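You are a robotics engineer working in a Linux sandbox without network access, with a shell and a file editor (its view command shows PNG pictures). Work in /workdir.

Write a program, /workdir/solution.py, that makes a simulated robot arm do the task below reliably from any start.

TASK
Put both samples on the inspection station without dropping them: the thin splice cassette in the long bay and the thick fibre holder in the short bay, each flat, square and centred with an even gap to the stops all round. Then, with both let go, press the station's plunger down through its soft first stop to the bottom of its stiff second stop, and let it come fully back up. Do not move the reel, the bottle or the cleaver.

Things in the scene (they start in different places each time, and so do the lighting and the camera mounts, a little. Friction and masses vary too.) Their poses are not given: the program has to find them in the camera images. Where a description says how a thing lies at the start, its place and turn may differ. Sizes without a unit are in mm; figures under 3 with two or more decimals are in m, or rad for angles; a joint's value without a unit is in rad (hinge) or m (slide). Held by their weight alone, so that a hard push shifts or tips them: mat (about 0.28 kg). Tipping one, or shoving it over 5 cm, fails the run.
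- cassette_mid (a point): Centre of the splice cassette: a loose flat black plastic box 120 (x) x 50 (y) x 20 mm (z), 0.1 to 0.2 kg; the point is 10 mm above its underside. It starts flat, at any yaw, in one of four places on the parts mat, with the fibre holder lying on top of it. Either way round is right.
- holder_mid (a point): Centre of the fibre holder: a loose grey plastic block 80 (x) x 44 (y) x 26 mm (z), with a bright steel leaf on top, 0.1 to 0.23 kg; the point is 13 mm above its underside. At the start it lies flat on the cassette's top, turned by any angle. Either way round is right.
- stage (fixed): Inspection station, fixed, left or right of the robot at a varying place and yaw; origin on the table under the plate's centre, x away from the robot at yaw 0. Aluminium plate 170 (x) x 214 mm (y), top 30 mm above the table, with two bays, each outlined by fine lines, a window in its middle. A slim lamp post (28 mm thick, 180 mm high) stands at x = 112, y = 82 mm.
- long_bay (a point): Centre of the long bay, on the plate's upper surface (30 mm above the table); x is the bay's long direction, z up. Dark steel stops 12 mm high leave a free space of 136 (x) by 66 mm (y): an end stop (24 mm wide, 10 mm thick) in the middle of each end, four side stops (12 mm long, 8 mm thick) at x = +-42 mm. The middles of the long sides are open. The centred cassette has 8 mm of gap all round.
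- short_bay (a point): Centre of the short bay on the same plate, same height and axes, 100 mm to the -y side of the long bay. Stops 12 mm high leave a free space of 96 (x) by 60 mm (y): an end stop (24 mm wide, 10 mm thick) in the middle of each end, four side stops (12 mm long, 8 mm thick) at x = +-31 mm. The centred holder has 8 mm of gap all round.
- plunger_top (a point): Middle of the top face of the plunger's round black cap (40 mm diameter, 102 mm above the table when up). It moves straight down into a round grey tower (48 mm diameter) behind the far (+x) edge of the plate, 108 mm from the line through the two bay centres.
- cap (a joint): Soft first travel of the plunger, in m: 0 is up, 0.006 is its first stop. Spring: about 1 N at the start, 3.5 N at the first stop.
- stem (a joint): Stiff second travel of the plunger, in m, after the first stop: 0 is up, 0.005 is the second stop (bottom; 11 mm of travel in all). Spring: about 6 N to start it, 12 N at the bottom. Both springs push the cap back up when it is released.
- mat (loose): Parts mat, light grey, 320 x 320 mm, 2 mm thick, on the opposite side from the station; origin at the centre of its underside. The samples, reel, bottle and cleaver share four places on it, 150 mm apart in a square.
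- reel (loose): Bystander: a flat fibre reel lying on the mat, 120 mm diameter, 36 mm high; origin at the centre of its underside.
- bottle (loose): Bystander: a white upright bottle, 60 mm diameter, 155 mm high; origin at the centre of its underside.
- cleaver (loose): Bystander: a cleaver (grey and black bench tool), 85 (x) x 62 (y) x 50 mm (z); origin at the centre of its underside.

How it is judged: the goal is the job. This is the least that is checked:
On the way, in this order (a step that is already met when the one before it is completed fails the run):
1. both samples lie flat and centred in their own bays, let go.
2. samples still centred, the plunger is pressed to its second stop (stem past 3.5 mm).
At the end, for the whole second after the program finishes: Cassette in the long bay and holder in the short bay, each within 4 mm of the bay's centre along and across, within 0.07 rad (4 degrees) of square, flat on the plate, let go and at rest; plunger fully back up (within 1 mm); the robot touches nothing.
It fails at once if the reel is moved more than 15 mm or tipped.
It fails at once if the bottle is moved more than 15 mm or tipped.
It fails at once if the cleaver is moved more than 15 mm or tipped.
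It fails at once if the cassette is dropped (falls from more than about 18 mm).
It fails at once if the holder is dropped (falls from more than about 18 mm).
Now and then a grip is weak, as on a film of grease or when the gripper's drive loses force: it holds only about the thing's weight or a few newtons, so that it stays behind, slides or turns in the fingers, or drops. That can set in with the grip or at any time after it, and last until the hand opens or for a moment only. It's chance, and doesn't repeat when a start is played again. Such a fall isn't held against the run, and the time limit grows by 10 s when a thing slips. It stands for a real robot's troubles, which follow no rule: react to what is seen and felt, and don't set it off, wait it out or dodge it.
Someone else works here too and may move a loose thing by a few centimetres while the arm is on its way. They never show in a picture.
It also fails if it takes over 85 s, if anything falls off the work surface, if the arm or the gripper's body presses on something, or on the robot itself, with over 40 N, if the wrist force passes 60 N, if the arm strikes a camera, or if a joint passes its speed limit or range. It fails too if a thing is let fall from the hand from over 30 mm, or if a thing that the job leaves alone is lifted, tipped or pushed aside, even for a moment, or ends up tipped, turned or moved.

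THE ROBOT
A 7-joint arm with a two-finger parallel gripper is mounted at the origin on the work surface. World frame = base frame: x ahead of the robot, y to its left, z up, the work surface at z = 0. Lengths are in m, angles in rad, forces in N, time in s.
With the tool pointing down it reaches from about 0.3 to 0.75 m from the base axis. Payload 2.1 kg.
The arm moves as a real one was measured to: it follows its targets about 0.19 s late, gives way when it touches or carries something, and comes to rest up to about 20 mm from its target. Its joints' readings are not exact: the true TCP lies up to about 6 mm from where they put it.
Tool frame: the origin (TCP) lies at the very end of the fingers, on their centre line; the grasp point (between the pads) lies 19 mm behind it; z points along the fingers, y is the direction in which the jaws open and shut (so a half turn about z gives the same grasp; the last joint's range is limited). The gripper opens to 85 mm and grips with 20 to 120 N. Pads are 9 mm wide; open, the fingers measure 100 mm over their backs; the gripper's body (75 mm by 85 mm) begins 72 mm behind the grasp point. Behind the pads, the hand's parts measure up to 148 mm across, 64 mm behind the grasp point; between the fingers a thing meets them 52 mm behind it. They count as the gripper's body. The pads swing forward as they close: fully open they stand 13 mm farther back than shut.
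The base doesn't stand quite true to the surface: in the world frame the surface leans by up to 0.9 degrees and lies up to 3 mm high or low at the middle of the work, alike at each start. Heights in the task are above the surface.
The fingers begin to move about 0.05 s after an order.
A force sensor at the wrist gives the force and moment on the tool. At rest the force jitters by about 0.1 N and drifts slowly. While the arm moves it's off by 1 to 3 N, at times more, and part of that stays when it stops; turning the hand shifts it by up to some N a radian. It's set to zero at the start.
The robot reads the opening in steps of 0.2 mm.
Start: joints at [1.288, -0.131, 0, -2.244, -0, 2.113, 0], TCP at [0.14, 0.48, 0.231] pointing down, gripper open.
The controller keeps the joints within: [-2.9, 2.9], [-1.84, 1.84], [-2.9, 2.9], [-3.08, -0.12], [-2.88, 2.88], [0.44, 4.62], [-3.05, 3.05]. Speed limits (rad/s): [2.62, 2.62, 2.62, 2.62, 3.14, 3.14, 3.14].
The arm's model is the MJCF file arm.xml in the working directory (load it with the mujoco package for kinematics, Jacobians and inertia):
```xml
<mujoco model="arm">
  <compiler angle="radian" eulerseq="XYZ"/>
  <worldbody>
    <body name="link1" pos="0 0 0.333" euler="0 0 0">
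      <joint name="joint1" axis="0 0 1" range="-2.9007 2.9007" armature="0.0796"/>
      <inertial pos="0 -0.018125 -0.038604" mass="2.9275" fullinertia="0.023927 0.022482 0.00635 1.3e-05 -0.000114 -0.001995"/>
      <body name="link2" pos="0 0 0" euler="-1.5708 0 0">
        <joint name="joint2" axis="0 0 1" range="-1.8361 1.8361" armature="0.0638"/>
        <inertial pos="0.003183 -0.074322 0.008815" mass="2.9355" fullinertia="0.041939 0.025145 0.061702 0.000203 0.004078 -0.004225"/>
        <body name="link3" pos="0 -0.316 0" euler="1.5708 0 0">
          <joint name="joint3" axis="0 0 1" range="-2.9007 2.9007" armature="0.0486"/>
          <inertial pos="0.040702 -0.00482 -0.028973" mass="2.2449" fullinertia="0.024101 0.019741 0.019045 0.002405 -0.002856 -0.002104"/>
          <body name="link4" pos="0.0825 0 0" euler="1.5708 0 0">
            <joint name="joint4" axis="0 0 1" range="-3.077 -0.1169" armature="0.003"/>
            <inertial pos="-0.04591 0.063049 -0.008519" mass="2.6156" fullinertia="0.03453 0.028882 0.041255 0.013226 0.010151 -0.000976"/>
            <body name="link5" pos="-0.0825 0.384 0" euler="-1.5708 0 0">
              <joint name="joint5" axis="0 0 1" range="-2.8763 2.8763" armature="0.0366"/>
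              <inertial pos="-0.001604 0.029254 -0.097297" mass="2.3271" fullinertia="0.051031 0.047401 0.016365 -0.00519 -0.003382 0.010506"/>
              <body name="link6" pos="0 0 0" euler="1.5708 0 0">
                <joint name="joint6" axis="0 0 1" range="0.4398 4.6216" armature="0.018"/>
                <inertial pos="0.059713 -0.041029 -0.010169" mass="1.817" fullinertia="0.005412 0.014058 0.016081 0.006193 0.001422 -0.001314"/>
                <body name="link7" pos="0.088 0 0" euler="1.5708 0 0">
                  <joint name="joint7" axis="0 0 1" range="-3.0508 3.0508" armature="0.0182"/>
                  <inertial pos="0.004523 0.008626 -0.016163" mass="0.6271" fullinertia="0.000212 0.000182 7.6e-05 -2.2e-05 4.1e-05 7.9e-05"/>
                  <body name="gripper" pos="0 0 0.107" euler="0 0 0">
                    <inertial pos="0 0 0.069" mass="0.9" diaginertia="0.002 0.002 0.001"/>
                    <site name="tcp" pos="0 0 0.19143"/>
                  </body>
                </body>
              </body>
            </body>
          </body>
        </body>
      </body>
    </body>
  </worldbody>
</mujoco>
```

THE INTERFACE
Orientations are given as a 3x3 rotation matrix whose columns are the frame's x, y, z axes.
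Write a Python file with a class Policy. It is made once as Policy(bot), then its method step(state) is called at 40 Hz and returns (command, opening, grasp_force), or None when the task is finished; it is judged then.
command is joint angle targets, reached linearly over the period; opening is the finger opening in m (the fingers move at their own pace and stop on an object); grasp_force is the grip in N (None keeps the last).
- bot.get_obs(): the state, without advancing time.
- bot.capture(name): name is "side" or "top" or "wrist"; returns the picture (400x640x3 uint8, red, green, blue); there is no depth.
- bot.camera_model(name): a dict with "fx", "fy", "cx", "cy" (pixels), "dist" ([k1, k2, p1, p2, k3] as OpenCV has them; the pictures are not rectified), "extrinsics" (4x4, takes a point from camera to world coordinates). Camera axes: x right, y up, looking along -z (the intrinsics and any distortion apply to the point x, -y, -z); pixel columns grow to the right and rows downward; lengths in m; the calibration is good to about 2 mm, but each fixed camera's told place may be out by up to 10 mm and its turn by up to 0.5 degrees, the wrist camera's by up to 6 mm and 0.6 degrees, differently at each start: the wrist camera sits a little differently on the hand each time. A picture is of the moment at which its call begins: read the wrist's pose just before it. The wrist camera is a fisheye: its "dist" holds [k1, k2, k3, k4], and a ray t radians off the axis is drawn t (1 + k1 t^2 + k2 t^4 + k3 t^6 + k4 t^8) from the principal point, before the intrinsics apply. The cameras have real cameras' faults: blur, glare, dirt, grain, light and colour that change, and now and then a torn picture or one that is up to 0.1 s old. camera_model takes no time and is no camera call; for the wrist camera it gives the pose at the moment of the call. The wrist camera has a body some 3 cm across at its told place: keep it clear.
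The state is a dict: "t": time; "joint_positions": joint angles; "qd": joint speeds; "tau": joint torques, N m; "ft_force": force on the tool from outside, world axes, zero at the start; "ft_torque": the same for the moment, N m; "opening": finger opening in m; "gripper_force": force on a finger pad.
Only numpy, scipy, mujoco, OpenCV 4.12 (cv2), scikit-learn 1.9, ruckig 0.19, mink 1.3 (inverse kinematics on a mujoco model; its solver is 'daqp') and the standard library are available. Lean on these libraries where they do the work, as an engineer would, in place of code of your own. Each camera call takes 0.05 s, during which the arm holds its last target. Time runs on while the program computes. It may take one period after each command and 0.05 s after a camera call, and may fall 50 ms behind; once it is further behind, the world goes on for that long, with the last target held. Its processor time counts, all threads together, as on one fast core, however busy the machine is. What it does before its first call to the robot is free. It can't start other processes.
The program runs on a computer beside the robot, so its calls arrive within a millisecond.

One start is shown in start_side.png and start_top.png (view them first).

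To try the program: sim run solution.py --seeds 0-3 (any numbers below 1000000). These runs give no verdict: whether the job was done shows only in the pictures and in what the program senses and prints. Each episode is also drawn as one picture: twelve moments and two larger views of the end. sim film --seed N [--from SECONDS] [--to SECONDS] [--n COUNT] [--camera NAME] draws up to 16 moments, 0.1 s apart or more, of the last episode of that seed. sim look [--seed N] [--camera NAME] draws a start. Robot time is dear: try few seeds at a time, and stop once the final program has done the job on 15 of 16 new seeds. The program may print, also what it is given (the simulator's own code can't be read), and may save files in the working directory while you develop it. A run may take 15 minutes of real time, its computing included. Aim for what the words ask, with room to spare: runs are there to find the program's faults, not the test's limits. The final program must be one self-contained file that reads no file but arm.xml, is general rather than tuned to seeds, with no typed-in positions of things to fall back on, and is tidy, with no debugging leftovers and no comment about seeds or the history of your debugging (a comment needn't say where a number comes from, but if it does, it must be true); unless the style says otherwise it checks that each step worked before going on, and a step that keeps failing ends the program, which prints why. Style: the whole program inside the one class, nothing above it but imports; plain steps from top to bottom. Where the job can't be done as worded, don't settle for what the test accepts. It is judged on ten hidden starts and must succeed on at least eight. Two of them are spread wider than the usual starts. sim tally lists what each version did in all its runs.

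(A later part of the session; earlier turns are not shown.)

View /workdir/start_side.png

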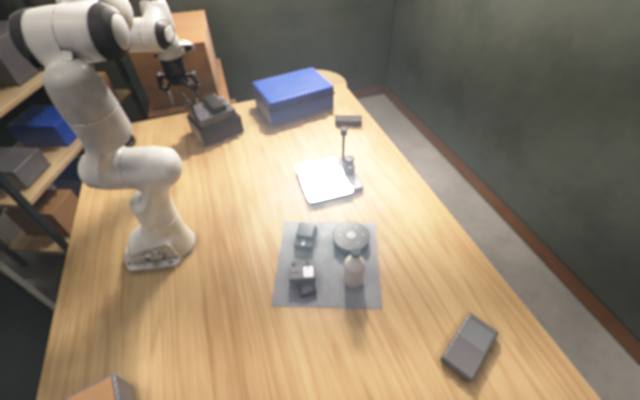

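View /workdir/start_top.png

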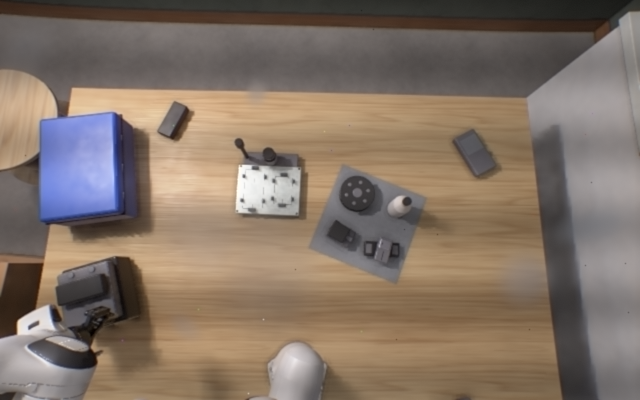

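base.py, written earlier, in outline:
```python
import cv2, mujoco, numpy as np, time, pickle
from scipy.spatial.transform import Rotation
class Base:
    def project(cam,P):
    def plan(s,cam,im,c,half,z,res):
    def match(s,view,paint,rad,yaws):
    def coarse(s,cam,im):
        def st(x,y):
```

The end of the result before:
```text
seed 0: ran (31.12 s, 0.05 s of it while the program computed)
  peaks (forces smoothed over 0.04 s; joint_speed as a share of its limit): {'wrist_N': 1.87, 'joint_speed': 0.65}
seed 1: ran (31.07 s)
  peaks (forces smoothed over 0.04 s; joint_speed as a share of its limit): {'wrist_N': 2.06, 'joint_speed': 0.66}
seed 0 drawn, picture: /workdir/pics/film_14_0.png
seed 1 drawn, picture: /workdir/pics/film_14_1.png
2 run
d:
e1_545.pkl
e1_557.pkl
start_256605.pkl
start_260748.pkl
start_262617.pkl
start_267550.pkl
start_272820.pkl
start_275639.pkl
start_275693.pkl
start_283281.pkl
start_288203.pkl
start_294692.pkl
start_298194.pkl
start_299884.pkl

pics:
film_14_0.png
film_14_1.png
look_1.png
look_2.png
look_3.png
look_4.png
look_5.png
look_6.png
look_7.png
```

```bash
cd /workdir; cat > t2.py <<'E'
from base import *
np.set_printoptions(precision=1,suppress=True,linewidth=200)
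for n in (557,545):
    log,shots,S,M=pickle.load(open(f'd/e1_{n}.pkl','rb'))
    I=[s[3][...,::-1] for s in shots];I.append(I[0]*0)
    cv2.imwrite(f'm{n}.png',np.vstack([np.hstack(I[i:i+3]) for i in range(0,12,3)]))
for st,q,b,x,T in log[:420:4]:
    print('%.2f'%st['t'],(T[:3,3]-x[:3])*1e3,(st['joint_positions']-q)*1e3,b*1e3,st['ft_force'])
E
python t2.py
```

View /workdir/m557.png

View /workdir/m545.png

```text
0.00 [ 0.  0. -0.] [-0.   3.5 -0.   4.8  0.  -5.7 -0. ] [0. 0. 0. 0. 0. 0. 0.] [0. 0. 0.]
0.15 [-0.  -0.  -4.3] [-0.   7.8 -0.  -1.8  0.   5.2 -0. ] [0. 0. 0. 0. 0. 0. 0.] [0.  0.  0.2]
0.25 [ -0.   -0.  -16.8] [ -0.   19.8  -0.  -22.    0.   37.2  -0. ] [0. 0. 0. 0. 0. 0. 0.] [ 0.  -0.  -0.4]
0.35 [  0.1   0.2 -31.2] [ -0.   32.1   0.  -46.7   0.   74.8  -0. ] [0. 0. 0. 0. 0. 0. 0.] [-0.2 -0.1 -0.5]
0.45 [  0.6   2.2 -35.4] [ -0.   37.    0.  -53.4   0.   90.6  -0. ] [0. 0. 0. 0. 0. 0. 0.] [-0.4  0.3 -0.8]
0.55 [  1.1   3.9 -26.6] [  0.   31.4   0.  -36.4   0.   70.4  -0. ] [0. 0. 0. 0. 0. 0. 0.] [0.5 1.2 0.4]
0.65 [  0.6   6.4 -15.6] [  2.5  24.7   0.  -16.    0.   48.5   0.5] [0. 0. 0. 0. 0. 0. 0.] [ 0.3  0.5 -0.1]
0.75 [-3.3 12.5 -8.9] [13.5 29.8 -0.   5.8  0.  36.1  3.1] [0. 0. 0. 0. 0. 0. 0.] [-0.   0.6 -0.3]
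0.85 [-11.9  24.2  -6.5] [38.1 53.9 -0.7 37.5  0.  28.4  9.3] [0. 0. 0. 0. 0. 0. 0.] [-0.6  0.2  0.1]
0.95 [-23.6  42.6  -5.3] [77.6 96.4 -3.6 84.6  0.  20.4 21.6] [0. 0. 0. 0. 0. 0. 0.] [-0.9  1.3  0.2]
1.05 [-35.6  64.4  -4.9] [123.8 145.   -4.9 132.8   0.   16.2  43.7] [0. 0. 0. 0. 0. 0. 0.] [-2.1  1.1  1.1]
1.15 [-46.2  85.7  -4.9] [176.4 186.4  -6.1 168.6   0.   16.2  78.2] [0. 0. 0. 0. 0. 0. 0.] [-2.9  0.8 -1.8]
1.25 [-54.3 104.3  -4.1] [234.7 209.1  -8.4 184.1   0.   18.1 115.6] [0. 0. 0. 0. 0. 0. 0.] [-1.5  1.8  0.2]
1.35 [-59.5 118.5  -2.3] [294.7 202.7 -12.5 174.3   0.   17.9 153.6] [0. 0. 0. 0. 0. 0. 0.] [-1.7  1.5  0.8]
1.45 [-62.2 127.2  -0. ] [347.2 160.5 -18.4 137.7   0.   11.7 186.6] [0. 0. 0. 0. 0. 0. 0.] [ 1.1  2.7 -0.8]
1.55 [-63.5 130.    2.1] [379.   85.  -24.9  77.5   0.   -0.5 204.2] [0. 0. 0. 0. 0. 0. 0.] [-1.5  1.8  0.4]
1.65 [-65.2 126.6   3.6] [379.8  -9.3 -30.2   3.3   0.  -18.1 198.2] [0. 0. 0. 0. 0. 0. 0.] [-2.5  2.6 -0.9]
1.75 [-68.2 118.3   5. ] [ 349.5 -100.5  -32.2  -71.7    0.   -35.3  170.2] [0. 0. 0. 0. 0. 0. 0.] [-2.   0.2 -1.2]
1.85 [-71.2 107.3   5.6] [ 299.2 -178.5  -32.5 -147.1    0.   -30.7  130.1] [0. 0. 0. 0. 0. 0. 0.] [-0.9 -0.5  3.9]
1.95 [-72.   94.4   6. ] [ 242.6 -226.7  -32.5 -204.5    0.   -12.9   89.5] [0. 0. 0. 0. 0. 0. 0.] [-0.6 -0.4 -1.3]
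2.05 [-68.   80.2   6.7] [ 189.8 -237.1  -32.5 -229.1    0.     6.1   56.8] [0. 0. 0. 0. 0. 0. 0.] [-3.3 -1.4  0.4]
2.15 [-59.1  64.4   6.3] [ 144.1 -214.9  -32.5 -220.9    0.    19.8   34.4] [0. 0. 0. 0. 0. 0. 0.] [-2.5  0.5 -0.5]
2.25 [-46.9  47.1   4. ] [ 105.8 -171.2  -32.5 -187.9    0.    26.8   21.2] [0. 0. 0. 0. 0. 0. 0.] [-0.8 -1.  -0.8]
2.35 [-33.   29.7   0.1] [  74.4 -117.9  -32.5 -141.5    0.    31.    14.6] [0. 0. 0. 0. 0. 0. 0.] [-2.6 -1.2  0.7]
2.45 [-19.9  14.4  -4.2] [ 50.5 -66.7 -32.5 -93.7   0.   32.6  12.4] [0. 0. 0. 0. 0. 0. 0.] [-3.  -2.8  0. ]
2.55 [-10.    4.   -7.6] [ 35.7 -28.3 -32.5 -56.2   0.   32.7  12.3] [0. 0. 0. 0. 0. 0. 0.] [-3.  -1.2 -0.8]
2.65 [-4.2 -0.1 -9.1] [ 30.   -8.2 -31.7 -35.7   0.   32.7  12.3] [0. 0. 0. 0. 0. 0. 0.] [-3.1 -1.   0.2]
2.75 [-1.6 -0.2 -9. ] [ 29.2  -2.  -30.  -28.    0.   32.7  12.3] [0. 0. 0. 0. 0. 0. 0.] [-3.5 -0.9 -0. ]
2.85 [-0.4  0.9 -8. ] [ 29.2  -1.8 -27.6 -25.8   0.   32.7  12.3] [0. 0. 0. 0. 0. 0. 0.] [-3.7 -0.4  0.1]
2.95 [ 0.2  1.5 -7.5] [ 29.2  -1.8 -26.3 -24.6   0.   32.7  12.3] [0. 0. 0. 0. 0. 0. 0.] [-4.2 -0.5 -0.1]
3.05 [ 0.3  1.6 -7.4] [ 29.2  -1.8 -26.1 -24.3   0.   32.7  12.3] [-2.2  0.1  2.   1.8 -0.  -2.5 -0.9] [-4.  -0.7 -0.1]
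3.15 [ 0.3  1.6 -7.4] [ 29.2  -1.8 -26.1 -24.3   0.   32.7  12.3] [-11.    0.7   9.8   9.1  -0.  -12.3  -4.6] [-3.9 -0.6  0. ]
3.25 [ 0.5  1.5 -6.9] [ 26.8  -1.8 -23.9 -23.2   0.   31.7  12.3] [-19.4   1.2  17.3  16.3  -0.  -22.   -8.3] [-3.6 -0.3 -0.5]
3.35 [ 0.4  1.3 -5.5] [ 20.8  -1.8 -18.3 -19.    0.   25.8  12.3] [-26.4   1.8  23.5  22.5  -0.  -30.5 -12. ] [-4.4 -1.  -0.3]
3.45 [ 0.3  1.  -3.4] [ 13.7  -1.8 -11.7 -12.8   0.   17.2  12.2] [-31.3   2.3  27.7  27.1  -0.  -36.6 -15.7] [-3.9 -0.3  0.3]
3.55 [ 0.3  0.6 -1.2] [ 7.1 -1.8 -5.8 -6.5  0.   8.9 10.5] [-34.1   2.9  30.1  29.7  -0.  -40.2 -19.1] [-3.4 -0.1 -0.5]
3.65 [0.3 0.2 0.5] [ 1.9 -1.8 -1.5 -1.6  0.   2.3  7.5] [-35.2   3.5  31.   30.7  -0.  -41.6 -21.7] [-3.5 -0.6 -0.7]
3.75 [ 0.2 -0.1  1.5] [-1.4 -1.8  1.3  1.4  0.  -1.8  4.5] [-35.1   4.   30.9  30.6  -0.  -41.5 -23.3] [-3.1 -0.4 -0.4]
3.85 [-0.  -0.3  1.8] [-3.1 -1.8  2.6  2.4  0.  -3.6  1.9] [-34.6   4.4  30.4  30.1  -0.  -40.8 -24. ] [-3.6 -0.2 -0.6]
4.00 [-0.1 -0.2  2.1] [-3.4 -1.9  3.   3.2  0.  -5.3  4.6] [-34.6   4.4  30.4  30.1  -0.  -40.8 -24. ] [-3.7 -0.2 -0.3]
4.10 [ 0.3 -0.1  4.3] [ -3.3  -2.4   3.1   8.5   0.  -11.1  33. ] [-34.6   4.4  30.4  30.1  -0.  -40.8 -24. ] [-3.9 -0.3 -0.6]
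4.20 [ 1.5 -0.1  9.3] [ -2.8  -3.5   3.2  20.3   0.  -24.2  90.7] [-34.6   4.4  30.4  30.1  -0.  -40.8 -24. ] [-3.7 -0.7 -0.1]
4.30 [ 3.1 -0.1 16.5] [ -2.2  -4.4   3.3  38.8   0.  -45.  166.5] [-34.6   4.4  30.4  30.1  -0.  -40.8 -24. ] [-3.2 -0.4  0.1]
4.40 [ 4.9 -0.1 24.5] [ -1.7  -4.    3.4  62.    0.  -72.5 244.2] [-34.6   4.4  30.4  30.1  -0.  -40.8 -24. ] [-3.2 -0.5  1.6]
4.50 [ 5.1 -0.  30.9] [  -1.6   -3.5    3.5   83.     0.  -103.6  308.9] [-34.6   4.4  30.4  30.1  -0.  -40.8 -24. ] [-2.4 -0.2  1.5]
4.60 [ 5.5 -0.2 34.4] [  -1.7   -3.8    3.5   94.5    0.  -122.1  349.5] [-34.6   4.4  30.4  30.1  -0.  -40.8 -24. ] [-0.8 -1.4  1.6]
4.70 [ 5.8 -0.5 34.3] [  -2.1   -3.8    3.6   96.1    0.  -126.9  359.3] [-34.6   4.4  30.4  30.1  -0.  -40.8 -24. ] [-0.1 -2.2 -0.9]
4.80 [ 5.5 -0.7 31. ] [  -2.7   -2.3    3.6   90.6    0.  -122.5  336.8] [-34.6   4.4  30.4  30.1  -0.  -40.8 -24. ] [-0.7 -0.6  0.7]
4.90 [ 4.4 -0.8 25.4] [  -3.3    0.9    3.6   80.6    0.  -111.5  285.2] [-34.6   4.4  30.4  30.1  -0.  -40.8 -24. ] [-0.3  0.2 -0.4]
5.00 [ 2.8 -0.8 18.6] [ -3.9   5.6   3.6  68.6   0.  -96.7 212.8] [-34.6   4.4  30.4  30.1  -0.  -40.8 -24. ] [-0.5 -0.5  0.4]
5.10 [ 1.1 -0.7 11.8] [ -4.5  10.9   3.6  56.7   0.  -80.9 133.3] [-34.6   4.4  30.4  30.1  -0.  -40.8 -24. ] [ 0.9  1.3 -0.7]
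5.20 [-0.3 -0.6  6.5] [ -4.8  15.1   3.6  47.2   0.  -68.1  65.3] [-34.6   4.4  30.4  30.1  -0.  -40.8 -24. ] [ 0.8  1.1 -0.4]
5.30 [-1.  -0.4  4. ] [ -4.8  16.7   3.6  42.2   0.  -61.6  26.2] [-34.6   4.4  30.4  30.1  -0.  -40.8 -24. ] [ 0.9  0.7 -0.3]
5.40 [-1.  -0.3  3.6] [ -4.8  16.7   3.7  41.1   0.  -60.    9.7] [-34.6   4.4  30.4  30.1  -0.  -40.8 -24. ] [ 1.1  0.8 -0.1]
5.50 [-0.8 -0.2  3.7] [ -4.8  16.7   3.9  41.1   0.  -59.3   3.1] [-34.6   4.4  30.4  30.1  -0.  -40.8 -24. ] [1.2 0.8 0. ]
5.60 [-0.7 -0.2  3.7] [ -4.8  16.7   4.1  41.1   0.  -59.1   0.5] [-34.6   4.4  30.4  30.1  -0.  -40.8 -24. ] [ 1.   1.2 -0.1]
5.70 [-0.7 -0.1  3.7] [ -4.8  16.7   4.2  41.1   0.  -59.   -0.5] [-34.6   4.4  30.4  30.1  -0.  -40.8 -24. ] [ 1.1  1.  -0. ]
5.80 [-0.7 -0.1  3.7] [ -4.8  16.7   4.2  41.1   0.  -59.   -0.9] [-33.1  -0.6  29.2  17.8  -0.  -23.1 -23.8] [1.1 1.1 0.1]
5.90 [ 0.1 -0.3  3.7] [ -4.8  16.7   4.2  40.3   0.  -55.   -1. ] [-31.7  -5.6  27.9   5.5  -0.   -6.  -23.5] [0.8 1.4 0.1]
6.00 [ 1.6 -0.6  2.8] [ -4.8  16.7   4.2  35.9   0.  -42.9  -1. ] [-30.3 -10.6  26.7  -5.8  -0.    8.4 -23.2] [0.3 0.6 0.4]
6.10 [ 2.4 -0.8  0.8] [ -4.8  16.7   4.2  28.4   0.  -27.7  -1. ] [-28.8 -15.6  25.4 -15.2  -0.   18.5 -22.9] [1.  1.4 0.2]
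6.20 [ 2.7 -0.9 -1.5] [ -4.8  16.7   4.2  20.2   0.  -13.5  -1. ] [-27.4 -20.6  24.1 -22.2  -0.   24.1 -22.5] [0.6 1.7 0.1]
6.30 [ 2.6 -0.9 -3.5] [-4.8 16.7  4.2 13.3  0.  -2.6 -1. ] [-25.9 -25.6  22.9 -26.9  -0.   26.  -22.2] [ 0.9  1.3 -0.4]
6.40 [ 2.3 -0.8 -4.7] [-4.8 16.2  4.2  8.4  0.   4.2 -1. ] [-24.5 -30.5  21.6 -30.   -0.   25.4 -21.9] [0.8 1.4 0. ]
6.50 [ 1.8 -0.7 -4.7] [-4.8 13.8  4.2  4.8  0.   7.  -1. ] [-23.1 -35.   20.4 -31.8  -0.   23.5 -21.6] [ 1.2  1.  -0.4]
6.65 [ 1.2 -0.5 -2.8] [-4.8  6.9  4.2  0.8  0.   7.2 -2.2] [-23.1 -35.   20.4 -31.8  -0.   23.5 -21.6] [1.2 1.1 0.1]
6.75 [ 0.9 -0.5 -1.3] [ -4.8   2.5   4.2  -1.4   0.    7.2 -15.1] [-23.1 -35.   20.4 -31.8  -0.   23.5 -21.6] [1.3 1.2 0.2]
6.85 [ 0.7 -0.4 -0.5] [ -4.8  -0.2   4.2  -3.    0.    7.2 -51.3] [-23.1 -35.   20.4 -31.8  -0.   23.5 -21.6] [ 1.1  1.5 -0. ]
6.95 [ 0.4 -0.4 -0.4] [  -4.8   -1.     4.2   -3.8    0.     7.2 -117.7] [-23.1 -35.   20.4 -31.8  -0.   23.5 -21.6] [1.  1.5 0. ]
7.05 [ 0.2 -0.3 -0.6] [  -4.8   -1.1    4.2   -4.2    0.     7.2 -195.8] [-23.1 -35.   20.4 -31.8  -0.   23.5 -21.6] [ 1.7  1.  -0.5]
7.15 [ 0.1 -0.3 -0.7] [  -4.8   -1.1    4.2   -4.5    0.     7.2 -272. ] [-23.1 -35.   20.4 -31.8  -0.   23.5 -21.6] [0.6 2.  0.1]
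7.25 [ 0.1 -0.3 -0.7] [  -4.8   -1.1    4.2   -4.5    0.     7.2 -344.4] [-23.1 -35.   20.4 -31.8  -0.   23.5 -21.6] [ 0.4  0.3 -0.4]
7.35 [ 0.1 -0.3 -0.7] [  -4.8   -1.1    4.2   -4.5    0.     7.2 -409.1] [-23.1 -35.   20.4 -31.8  -0.   23.5 -21.6] [-1.  -0.5  0.3]
7.45 [ 0.1 -0.3 -0.7] [  -4.8   -1.1    4.2   -4.5    0.     7.2 -462.1] [-23.1 -35.   20.4 -31.8  -0.   23.5 -21.6] [ 0.  -0.   1.1]
7.55 [ 0.1 -0.3 -0.7] [  -4.8   -1.1    4.2   -4.5    0.     7.3 -500.2] [-23.1 -35.   20.4 -31.8  -0.   23.5 -21.6] [-1.8 -1.5  0. ]
7.65 [ 0.2 -0.3 -0.7] [  -4.8   -1.1    4.2   -4.5    0.     7.6 -522.4] [-23.1 -35.   20.4 -31.8  -0.   23.5 -21.6] [-2.6 -1.9  0.2]
7.75 [ 0.3 -0.3 -0.7] [  -4.8   -1.1    4.2   -4.5    0.     8.1 -534.4] [-23.1 -35.   20.4 -31.8  -0.   23.5 -21.6] [-3.5 -2.3  1.2]
7.85 [ 0.5 -0.4 -0.6] [  -4.8   -1.1    4.2   -4.5    0.     8.7 -531.2] [-23.1 -35.   20.4 -31.8  -0.   23.5 -21.6] [-5.   0.4 -0.2]
7.95 [ 0.7 -0.4 -0.5] [  -4.8   -1.1    4.2   -4.5    0.     9.3 -505.2] [-23.1 -35.   20.4 -31.8  -0.   23.5 -21.6] [-3.5  0.1  0.9]
8.05 [ 0.8 -0.5 -0.5] [  -4.8   -1.1    4.2   -4.5    0.     9.8 -450.4] [-23.1 -35.   20.4 -31.8  -0.   23.5 -21.6] [-6.6  1.5 -1.1]
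8.15 [ 0.9 -0.5 -0.4] [  -4.8   -1.1    4.2   -4.5    0.    10.2 -371.9] [-23.1 -35.   20.4 -31.8  -0.   23.5 -21.6] [-5.6  0.1  0.2]
8.25 [ 1.  -0.5 -0.4] [  -4.8   -1.2    4.2   -4.5    0.    10.4 -294.2] [-23.1 -35.   20.4 -31.8  -0.   23.5 -21.6] [-7.7  1.8 -0.1]
8.35 [ 1.1 -0.5 -0.3] [  -4.8   -1.3    4.2   -4.5    0.    10.6 -219.4] [-23.1 -35.   20.4 -31.8  -0.   23.5 -21.6] [-7.5  2.1 -0.1]
8.45 [ 1.1 -0.5 -0.3] [  -4.8   -1.3    4.2   -4.5    0.    10.6 -151.7] [-23.1 -35.   20.4 -31.8  -0.   23.5 -21.6] [-6.4  2.6 -0.5]
8.55 [ 1.1 -0.5 -0.3] [ -4.8  -1.3   4.2  -4.5   0.   10.6 -98.1] [-23.1 -35.   20.4 -31.8  -0.   23.5 -21.6] [-7.3  3.1  0.1]
8.65 [ 1.1 -0.5 -0.3] [ -4.8  -1.3   4.2  -4.5   0.   10.6 -66.2] [-23.1 -35.   20.4 -31.8  -0.   23.5 -21.6] [-7.3  3.  -0.1]
8.75 [ 1.1 -0.5 -0.3] [ -4.8  -1.3   4.2  -4.5   0.   10.6 -52.1] [-23.1 -35.   20.4 -31.8  -0.   23.5 -21.6] [-6.9  2.9  0. ]
8.85 [ 1.1 -0.5 -0.3] [ -4.8  -1.3   4.2  -4.5   0.   10.6 -46.4] [-23.1 -35.   20.4 -31.8  -0.   23.5 -21.6] [-7.1  3.   0.1]
8.95 [ 1.1 -0.5 -0.3] [ -4.8  -1.3   4.2  -4.5   0.   10.6 -44.1] [-23.1 -35.   20.4 -31.8  -0.   23.5 -21.6] [-7.2  3.   0. ]
9.05 [ 1.1 -0.5 -0.3] [ -4.8  -1.3   4.2  -4.5   0.   10.6 -43.2] [-23.1 -35.   20.4 -31.8  -0.   23.5 -21.6] [-7.1  3.  -0. ]
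9.15 [ 1.1 -0.5 -0.3] [ -4.8  -1.3   4.2  -4.5   0.   10.6 -42.8] [-22.  -34.7  19.4 -30.8  -0.   21.1 -11.9] [-7.   3.   0.1]
9.25 [ 1.1 -0.5 -0.3] [ -4.8  -1.3   4.2  -4.5   0.   10.6 -40.6] [-20.5 -34.3  18.2 -29.4  -0.   17.9   0.6] [-6.9  3.2  0.1]
9.35 [ 1.1 -0.5 -0.3] [ -4.8  -1.3   4.2  -4.5   0.   10.6 -32.5] [-19.1 -33.9  16.9 -28.1  -0.1  14.7  11.4] [-7.3  3.   0.1]
9.45 [ 1.1 -0.5 -0.3] [ -4.8  -1.3   4.2  -4.5   0.   10.6 -22.2] [-17.7 -33.5  15.6 -26.7  -0.1  11.5  19.2] [-7.3  3.1  0. ]
9.55 [ 1.1 -0.5 -0.3] [ -4.8  -1.3   4.2  -4.5   0.   10.6 -12.5] [-16.2 -33.1  14.4 -25.4  -0.1   8.3  24. ] [-6.9  3.4  0.1]
9.65 [ 1.1 -0.5 -0.3] [-4.8 -1.3  4.2 -4.5  0.  10.6 -4.9] [-14.8 -32.8  13.1 -24.   -0.1   5.2  26.3] [-7.   3.   0.2]
9.75 [ 1.1 -0.5 -0.3] [-4.8 -1.3  4.2 -4.5  0.  10.6  0.2] [-13.4 -32.4  11.9 -22.6  -0.1   2.   26.8] [-7.   3.3  0.5]
9.85 [ 1.1 -0.5 -0.3] [-4.8 -1.3  4.2 -4.5  0.  10.6  3. ] [-11.9 -32.   10.6 -21.3  -0.1  -1.2  26.1] [-7.3  3.2  0.3]
10.00 [ 1.1 -0.5 -0.3] [-4.8 -1.3  4.2 -4.5  0.  10.6  4.7] [-11.6 -31.9  10.3 -21.   -0.1  -2.   25.9] [-7.3  3.2  0.1]
10.10 [ 1.1 -0.5 -0.3] [-4.8 -1.3  4.2 -4.5  0.  10.6 19.4] [-11.6 -31.9  10.3 -21.   -0.1  -2.   25.9] [-7.4  3.3 -0. ]
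10.20 [ 1.1 -0.5 -0.3] [-4.8 -1.3  4.2 -4.5  0.  10.6 66.7] [-11.6 -31.9  10.3 -21.   -0.1  -2.   25.9] [-7.2  3.1  0.2]
10.30 [ 1.1 -0.5 -0.3] [ -4.8  -1.3   4.2  -4.5   0.   10.6 152.2] [-11.6 -31.9  10.3 -21.   -0.1  -2.   25.9] [-6.9  3.   0.1]
10.40 [ 1.1 -0.5 -0.3] [ -4.8  -1.3   4.2  -4.5   0.   10.6 243.5] [-11.6 -31.9  10.3 -21.   -0.1  -2.   25.9] [-6.8  3.  -0.1]
10.50 [ 1.1 -0.5 -0.3] [ -4.8  -1.3   4.2  -4.5   0.   10.6 321.3] [-11.6 -31.9  10.3 -21.   -0.1  -2.   25.9] [-6.2  2.6 -0.2]
10.60 [ 1.1 -0.5 -0.3] [ -4.8  -1.3   4.2  -4.5   0.   10.6 377. ] [-11.6 -31.9  10.3 -21.   -0.1  -2.   25.9] [-5.5  2.2 -0.4]
```

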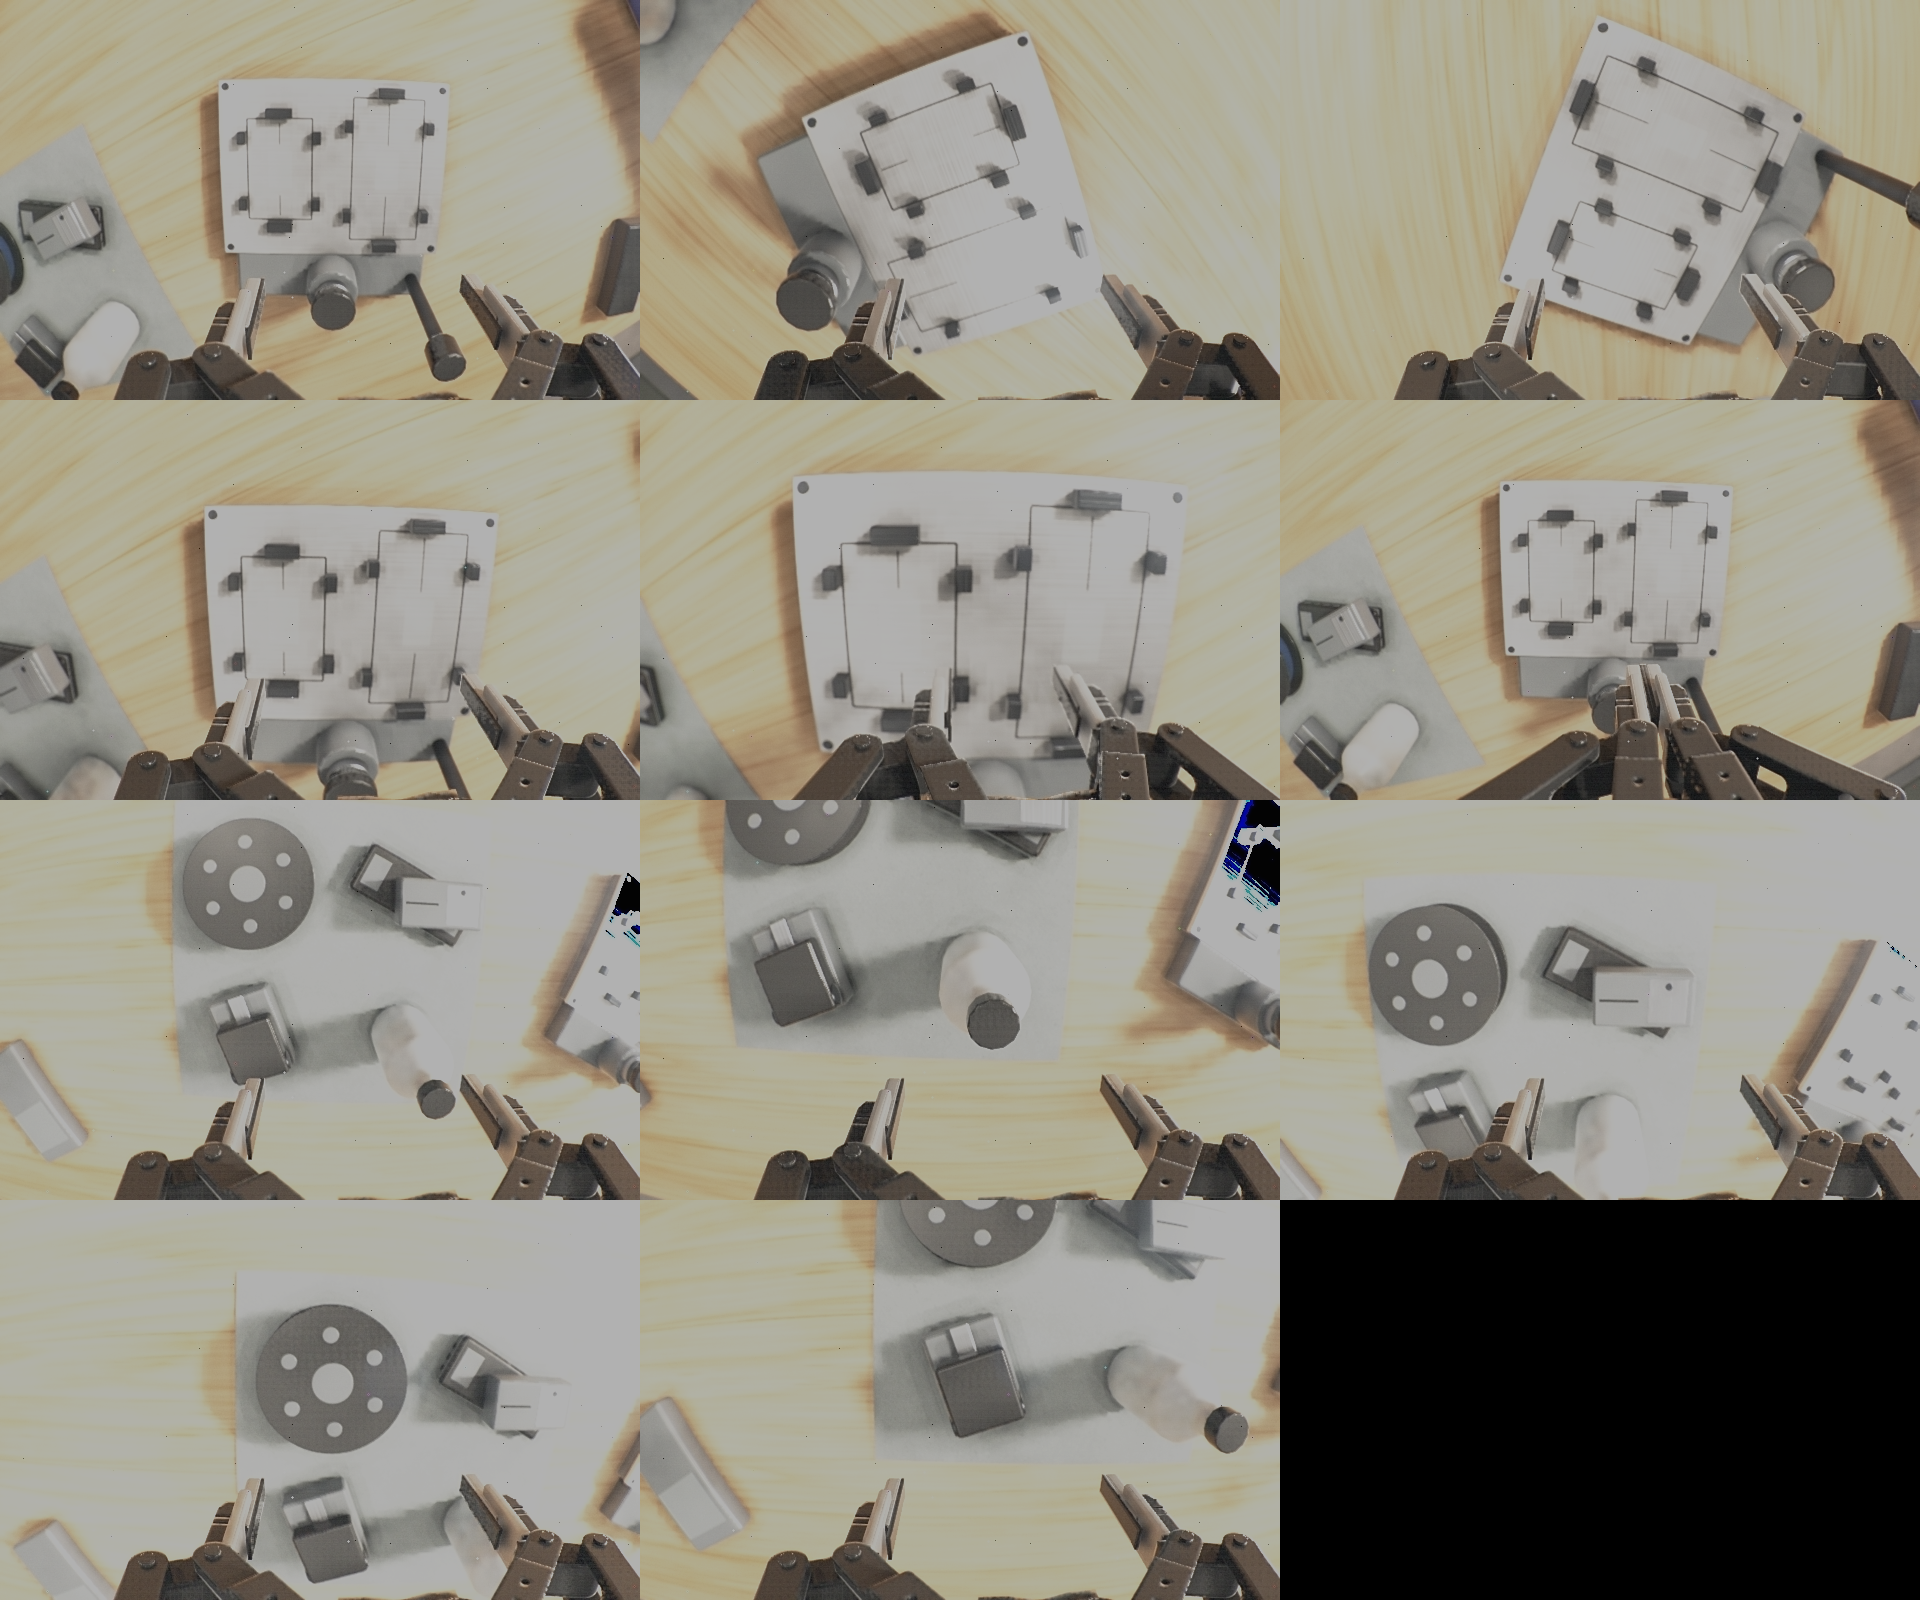

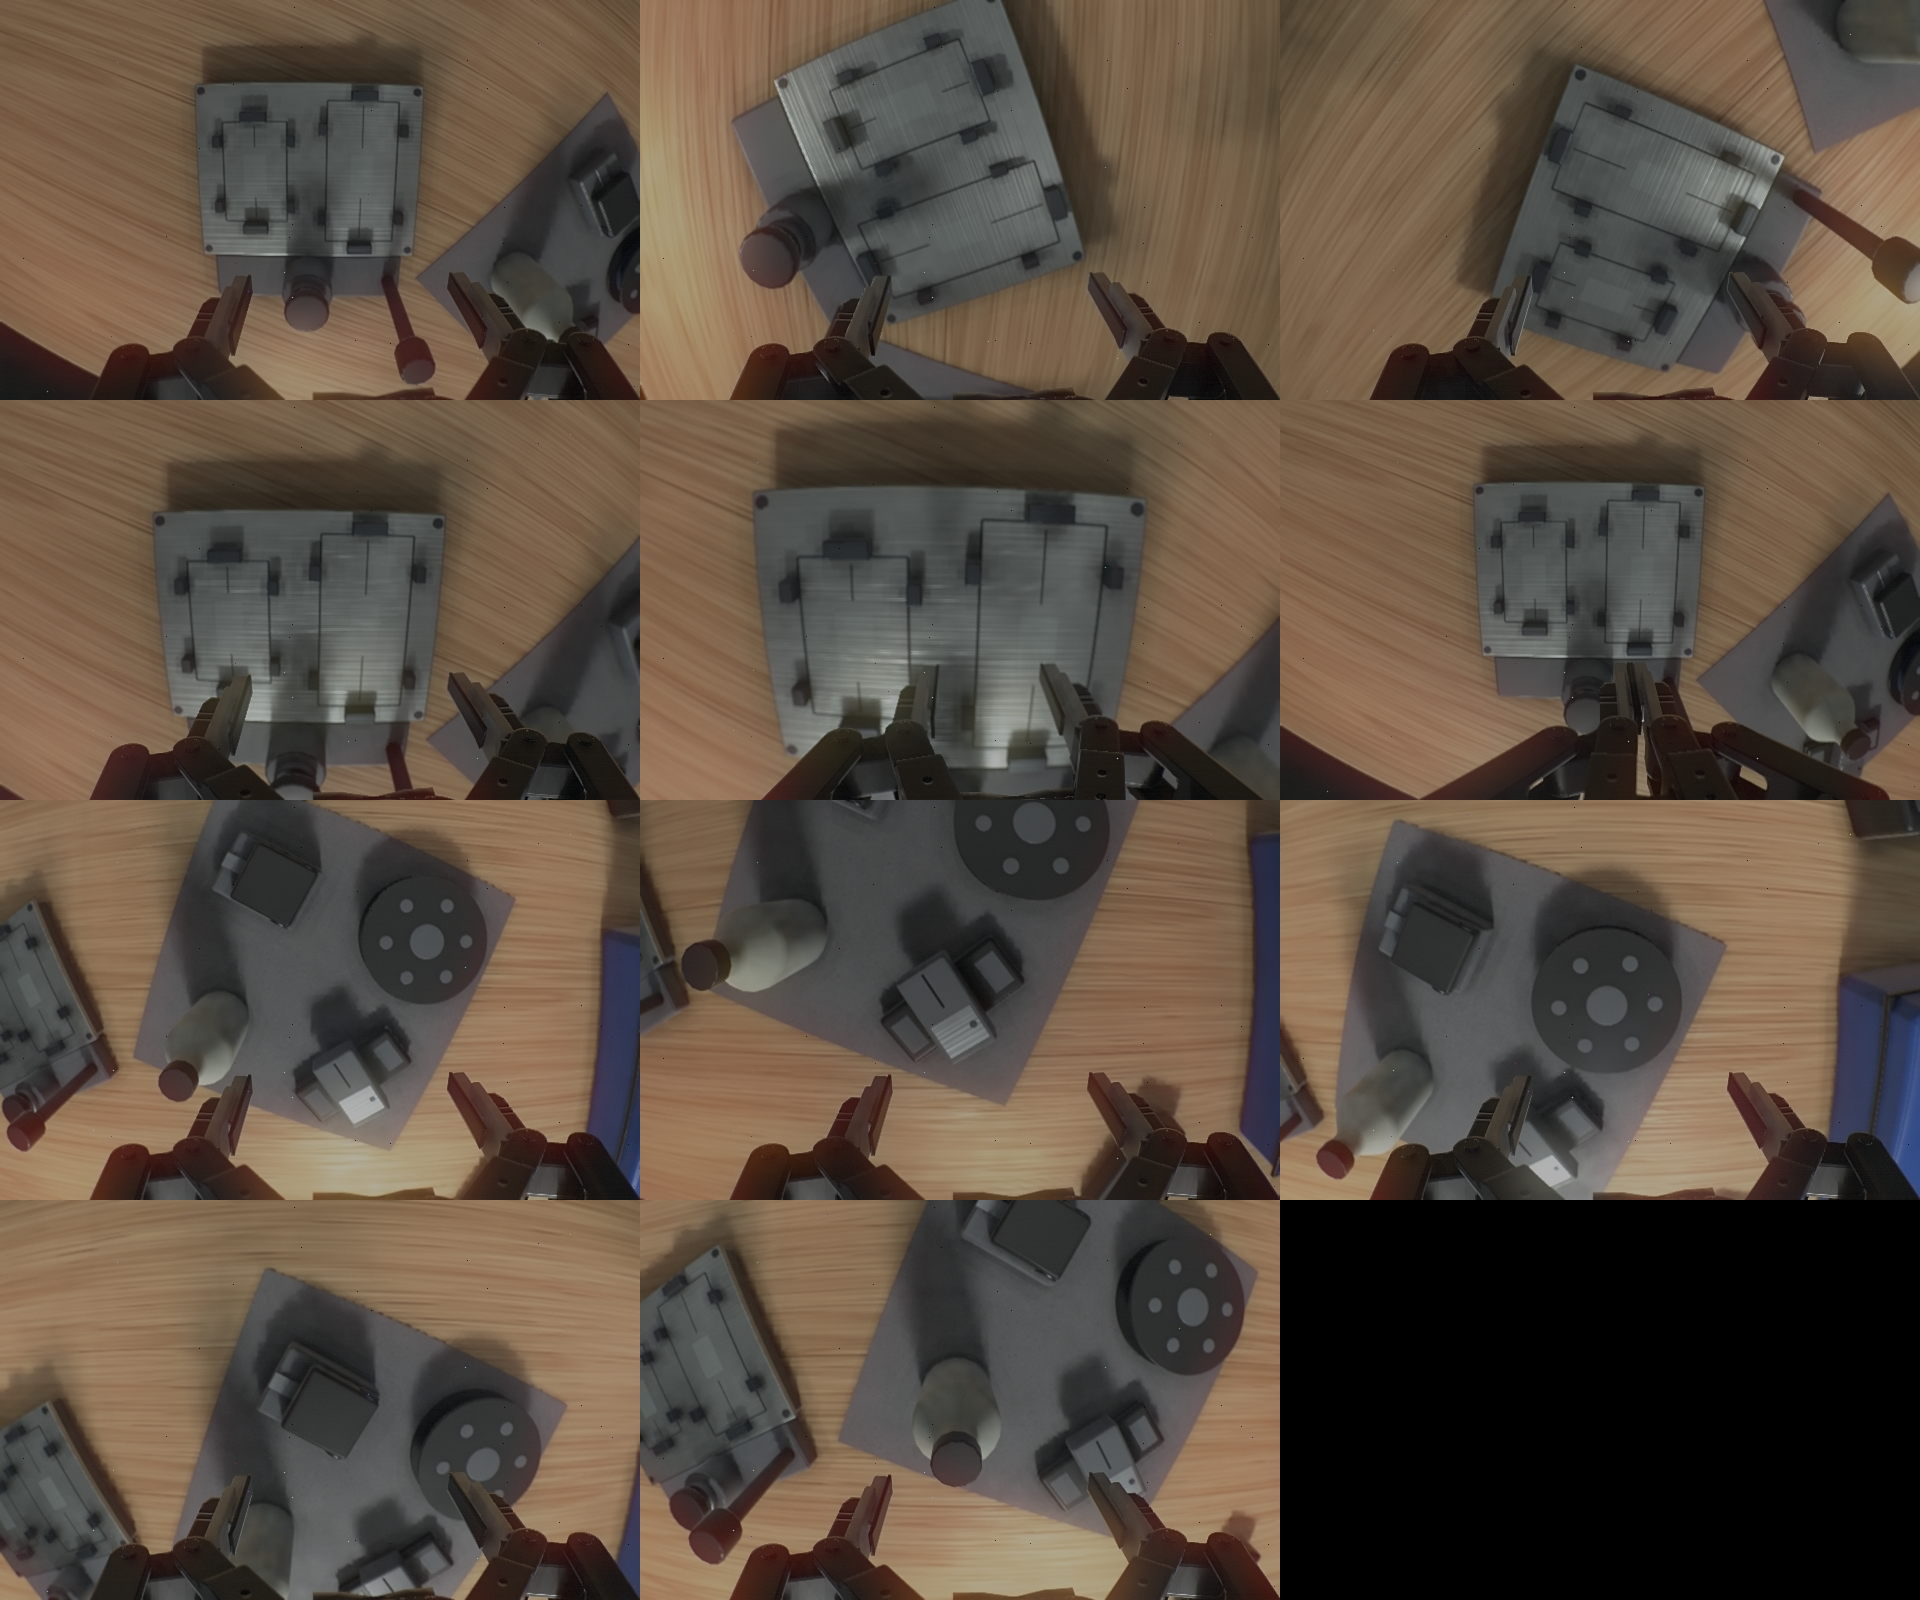

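```bash
cd /workdir; cat > t3.py <<'E'
from base import *
from scipy.optimize import least_squares
np.set_printoptions(precision=4,suppress=True,linewidth=200)
m=mujoco.MjModel.from_xml_path('arm.xml');d=mujoco.MjData(m)
for n in (557,545):
    log,shots,S,M=pickle.load(open(f'd/e1_{n}.pkl','rb'))
    t=np.array([l[0]['t'] for l in log]);q=np.array([l[0]['joint_positions'] for l in log]);c=np.array([l[1]+l[2] for l in log])
    tau=np.array([l[0]['tau'] for l in log]);qd=np.array([l[0]['qd'] for l in log])
    G=[]
    for a in q: d.qpos[:]=a;mujoco.mj_forward(m,d);G.append(d.qfrc_bias.copy())
    tau=tau-G
    tt=np.arange(0,t[-1],.0125);tc=np.r_[t[1:],t[-1]+.025]
    for j in range(7):
        def sim(p):
            cc=np.interp(tt-p[0],tc,c[:,j]);x=q[0,j];f=x;o=[]
            for u in cc:
                o.append(x);f+=(u-f)*(1-np.exp(-.0125/p[1]));e=f-x+p[4];x+=np.sign(e)*max(abs(e)-p[3],0)*(1-np.exp(-.0125/p[2]))
            return np.interp(t,tt,o)-q[:,j]
        r=least_squares(sim,[.04,.04,.1,.02,0],bounds=([0,.003,.003,0,-.02],[.2,.3,.4,.06,.02]),x_scale=.01)
        print(j,r.x,r.fun.std(),np.percentile(tau[:,j],[5,95]))
b=Base();out=[]
for n,k,c in((557,9,(362,190)),(545,7,(310,205))):
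    log,shots,S,M=pickle.load(open(f'd/e1_{n}.pkl','rb'))
    im=shots[k-1 if n==557 else k][3]
    out.append(cv2.resize(cv2.normalize(im[c[1]-80:c[1]+80,c[0]-110:c[0]+80,::-1].copy(),None,0,255,cv2.NORM_MINMAX),None,fx=5,fy=5,interpolation=cv2.INTER_CUBIC))
cv2.imwrite('m.png',np.hstack(out))
E
python t3.py
```

View /workdir/m.png

```text
0 [0.1625 0.003  0.0052 0.016  0.0104] 0.004607221573065544 [-2.324   0.5391]
1 [0.1461 0.0225 0.0863 0.0147 0.0116] 0.009870862241409654 [-3.6927  0.4813]
2 [ 0.2     0.2133  0.3665  0.0119 -0.0102] 0.007194212521842513 [-0.8992  1.5583]
3 [0.1173 0.003  0.126  0.0232 0.0009] 0.009138593617367697 [-0.2477  2.3452]
4 [0.04 0.04 0.1  0.02 0.  ] 1.1881468782912543e-06 [-0.2467  0.208 ]
5 [0.1125 0.0031 0.0819 0.0234 0.0139] 0.007919912521295572 [-0.9194  0.6197]
6 [ 0.0823  0.003   0.1087  0.023  -0.0017] 0.00552332701395706 [-0.5759  0.5514]
0 [0.1337 0.003  0.0399 0.0171 0.0115] 0.00477781047698302 [-2.4019  0.4093]
1 [0.1476 0.0189 0.0873 0.0152 0.0138] 0.009123263953647697 [-4.191   0.6309]
2 [ 0.0508  0.0422  0.0094  0.0266 -0.0033] 0.009872851637513173 [-1.2333  1.7438]
3 [0.1239 0.003  0.1169 0.0234 0.0016] 0.009323099303609892 [-0.4375  2.2713]
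4 [0.04 0.04 0.1  0.02 0.  ] 1.1924789131924186e-06 [-0.3005  0.2306]
5 [0.175  0.0035 0.0152 0.0239 0.0116] 0.00825944335878827 [-0.9574  0.7648]
6 [ 0.0858  0.003   0.1037  0.0207 -0.0012] 0.005417672466730572 [-0.585   0.5618]
```

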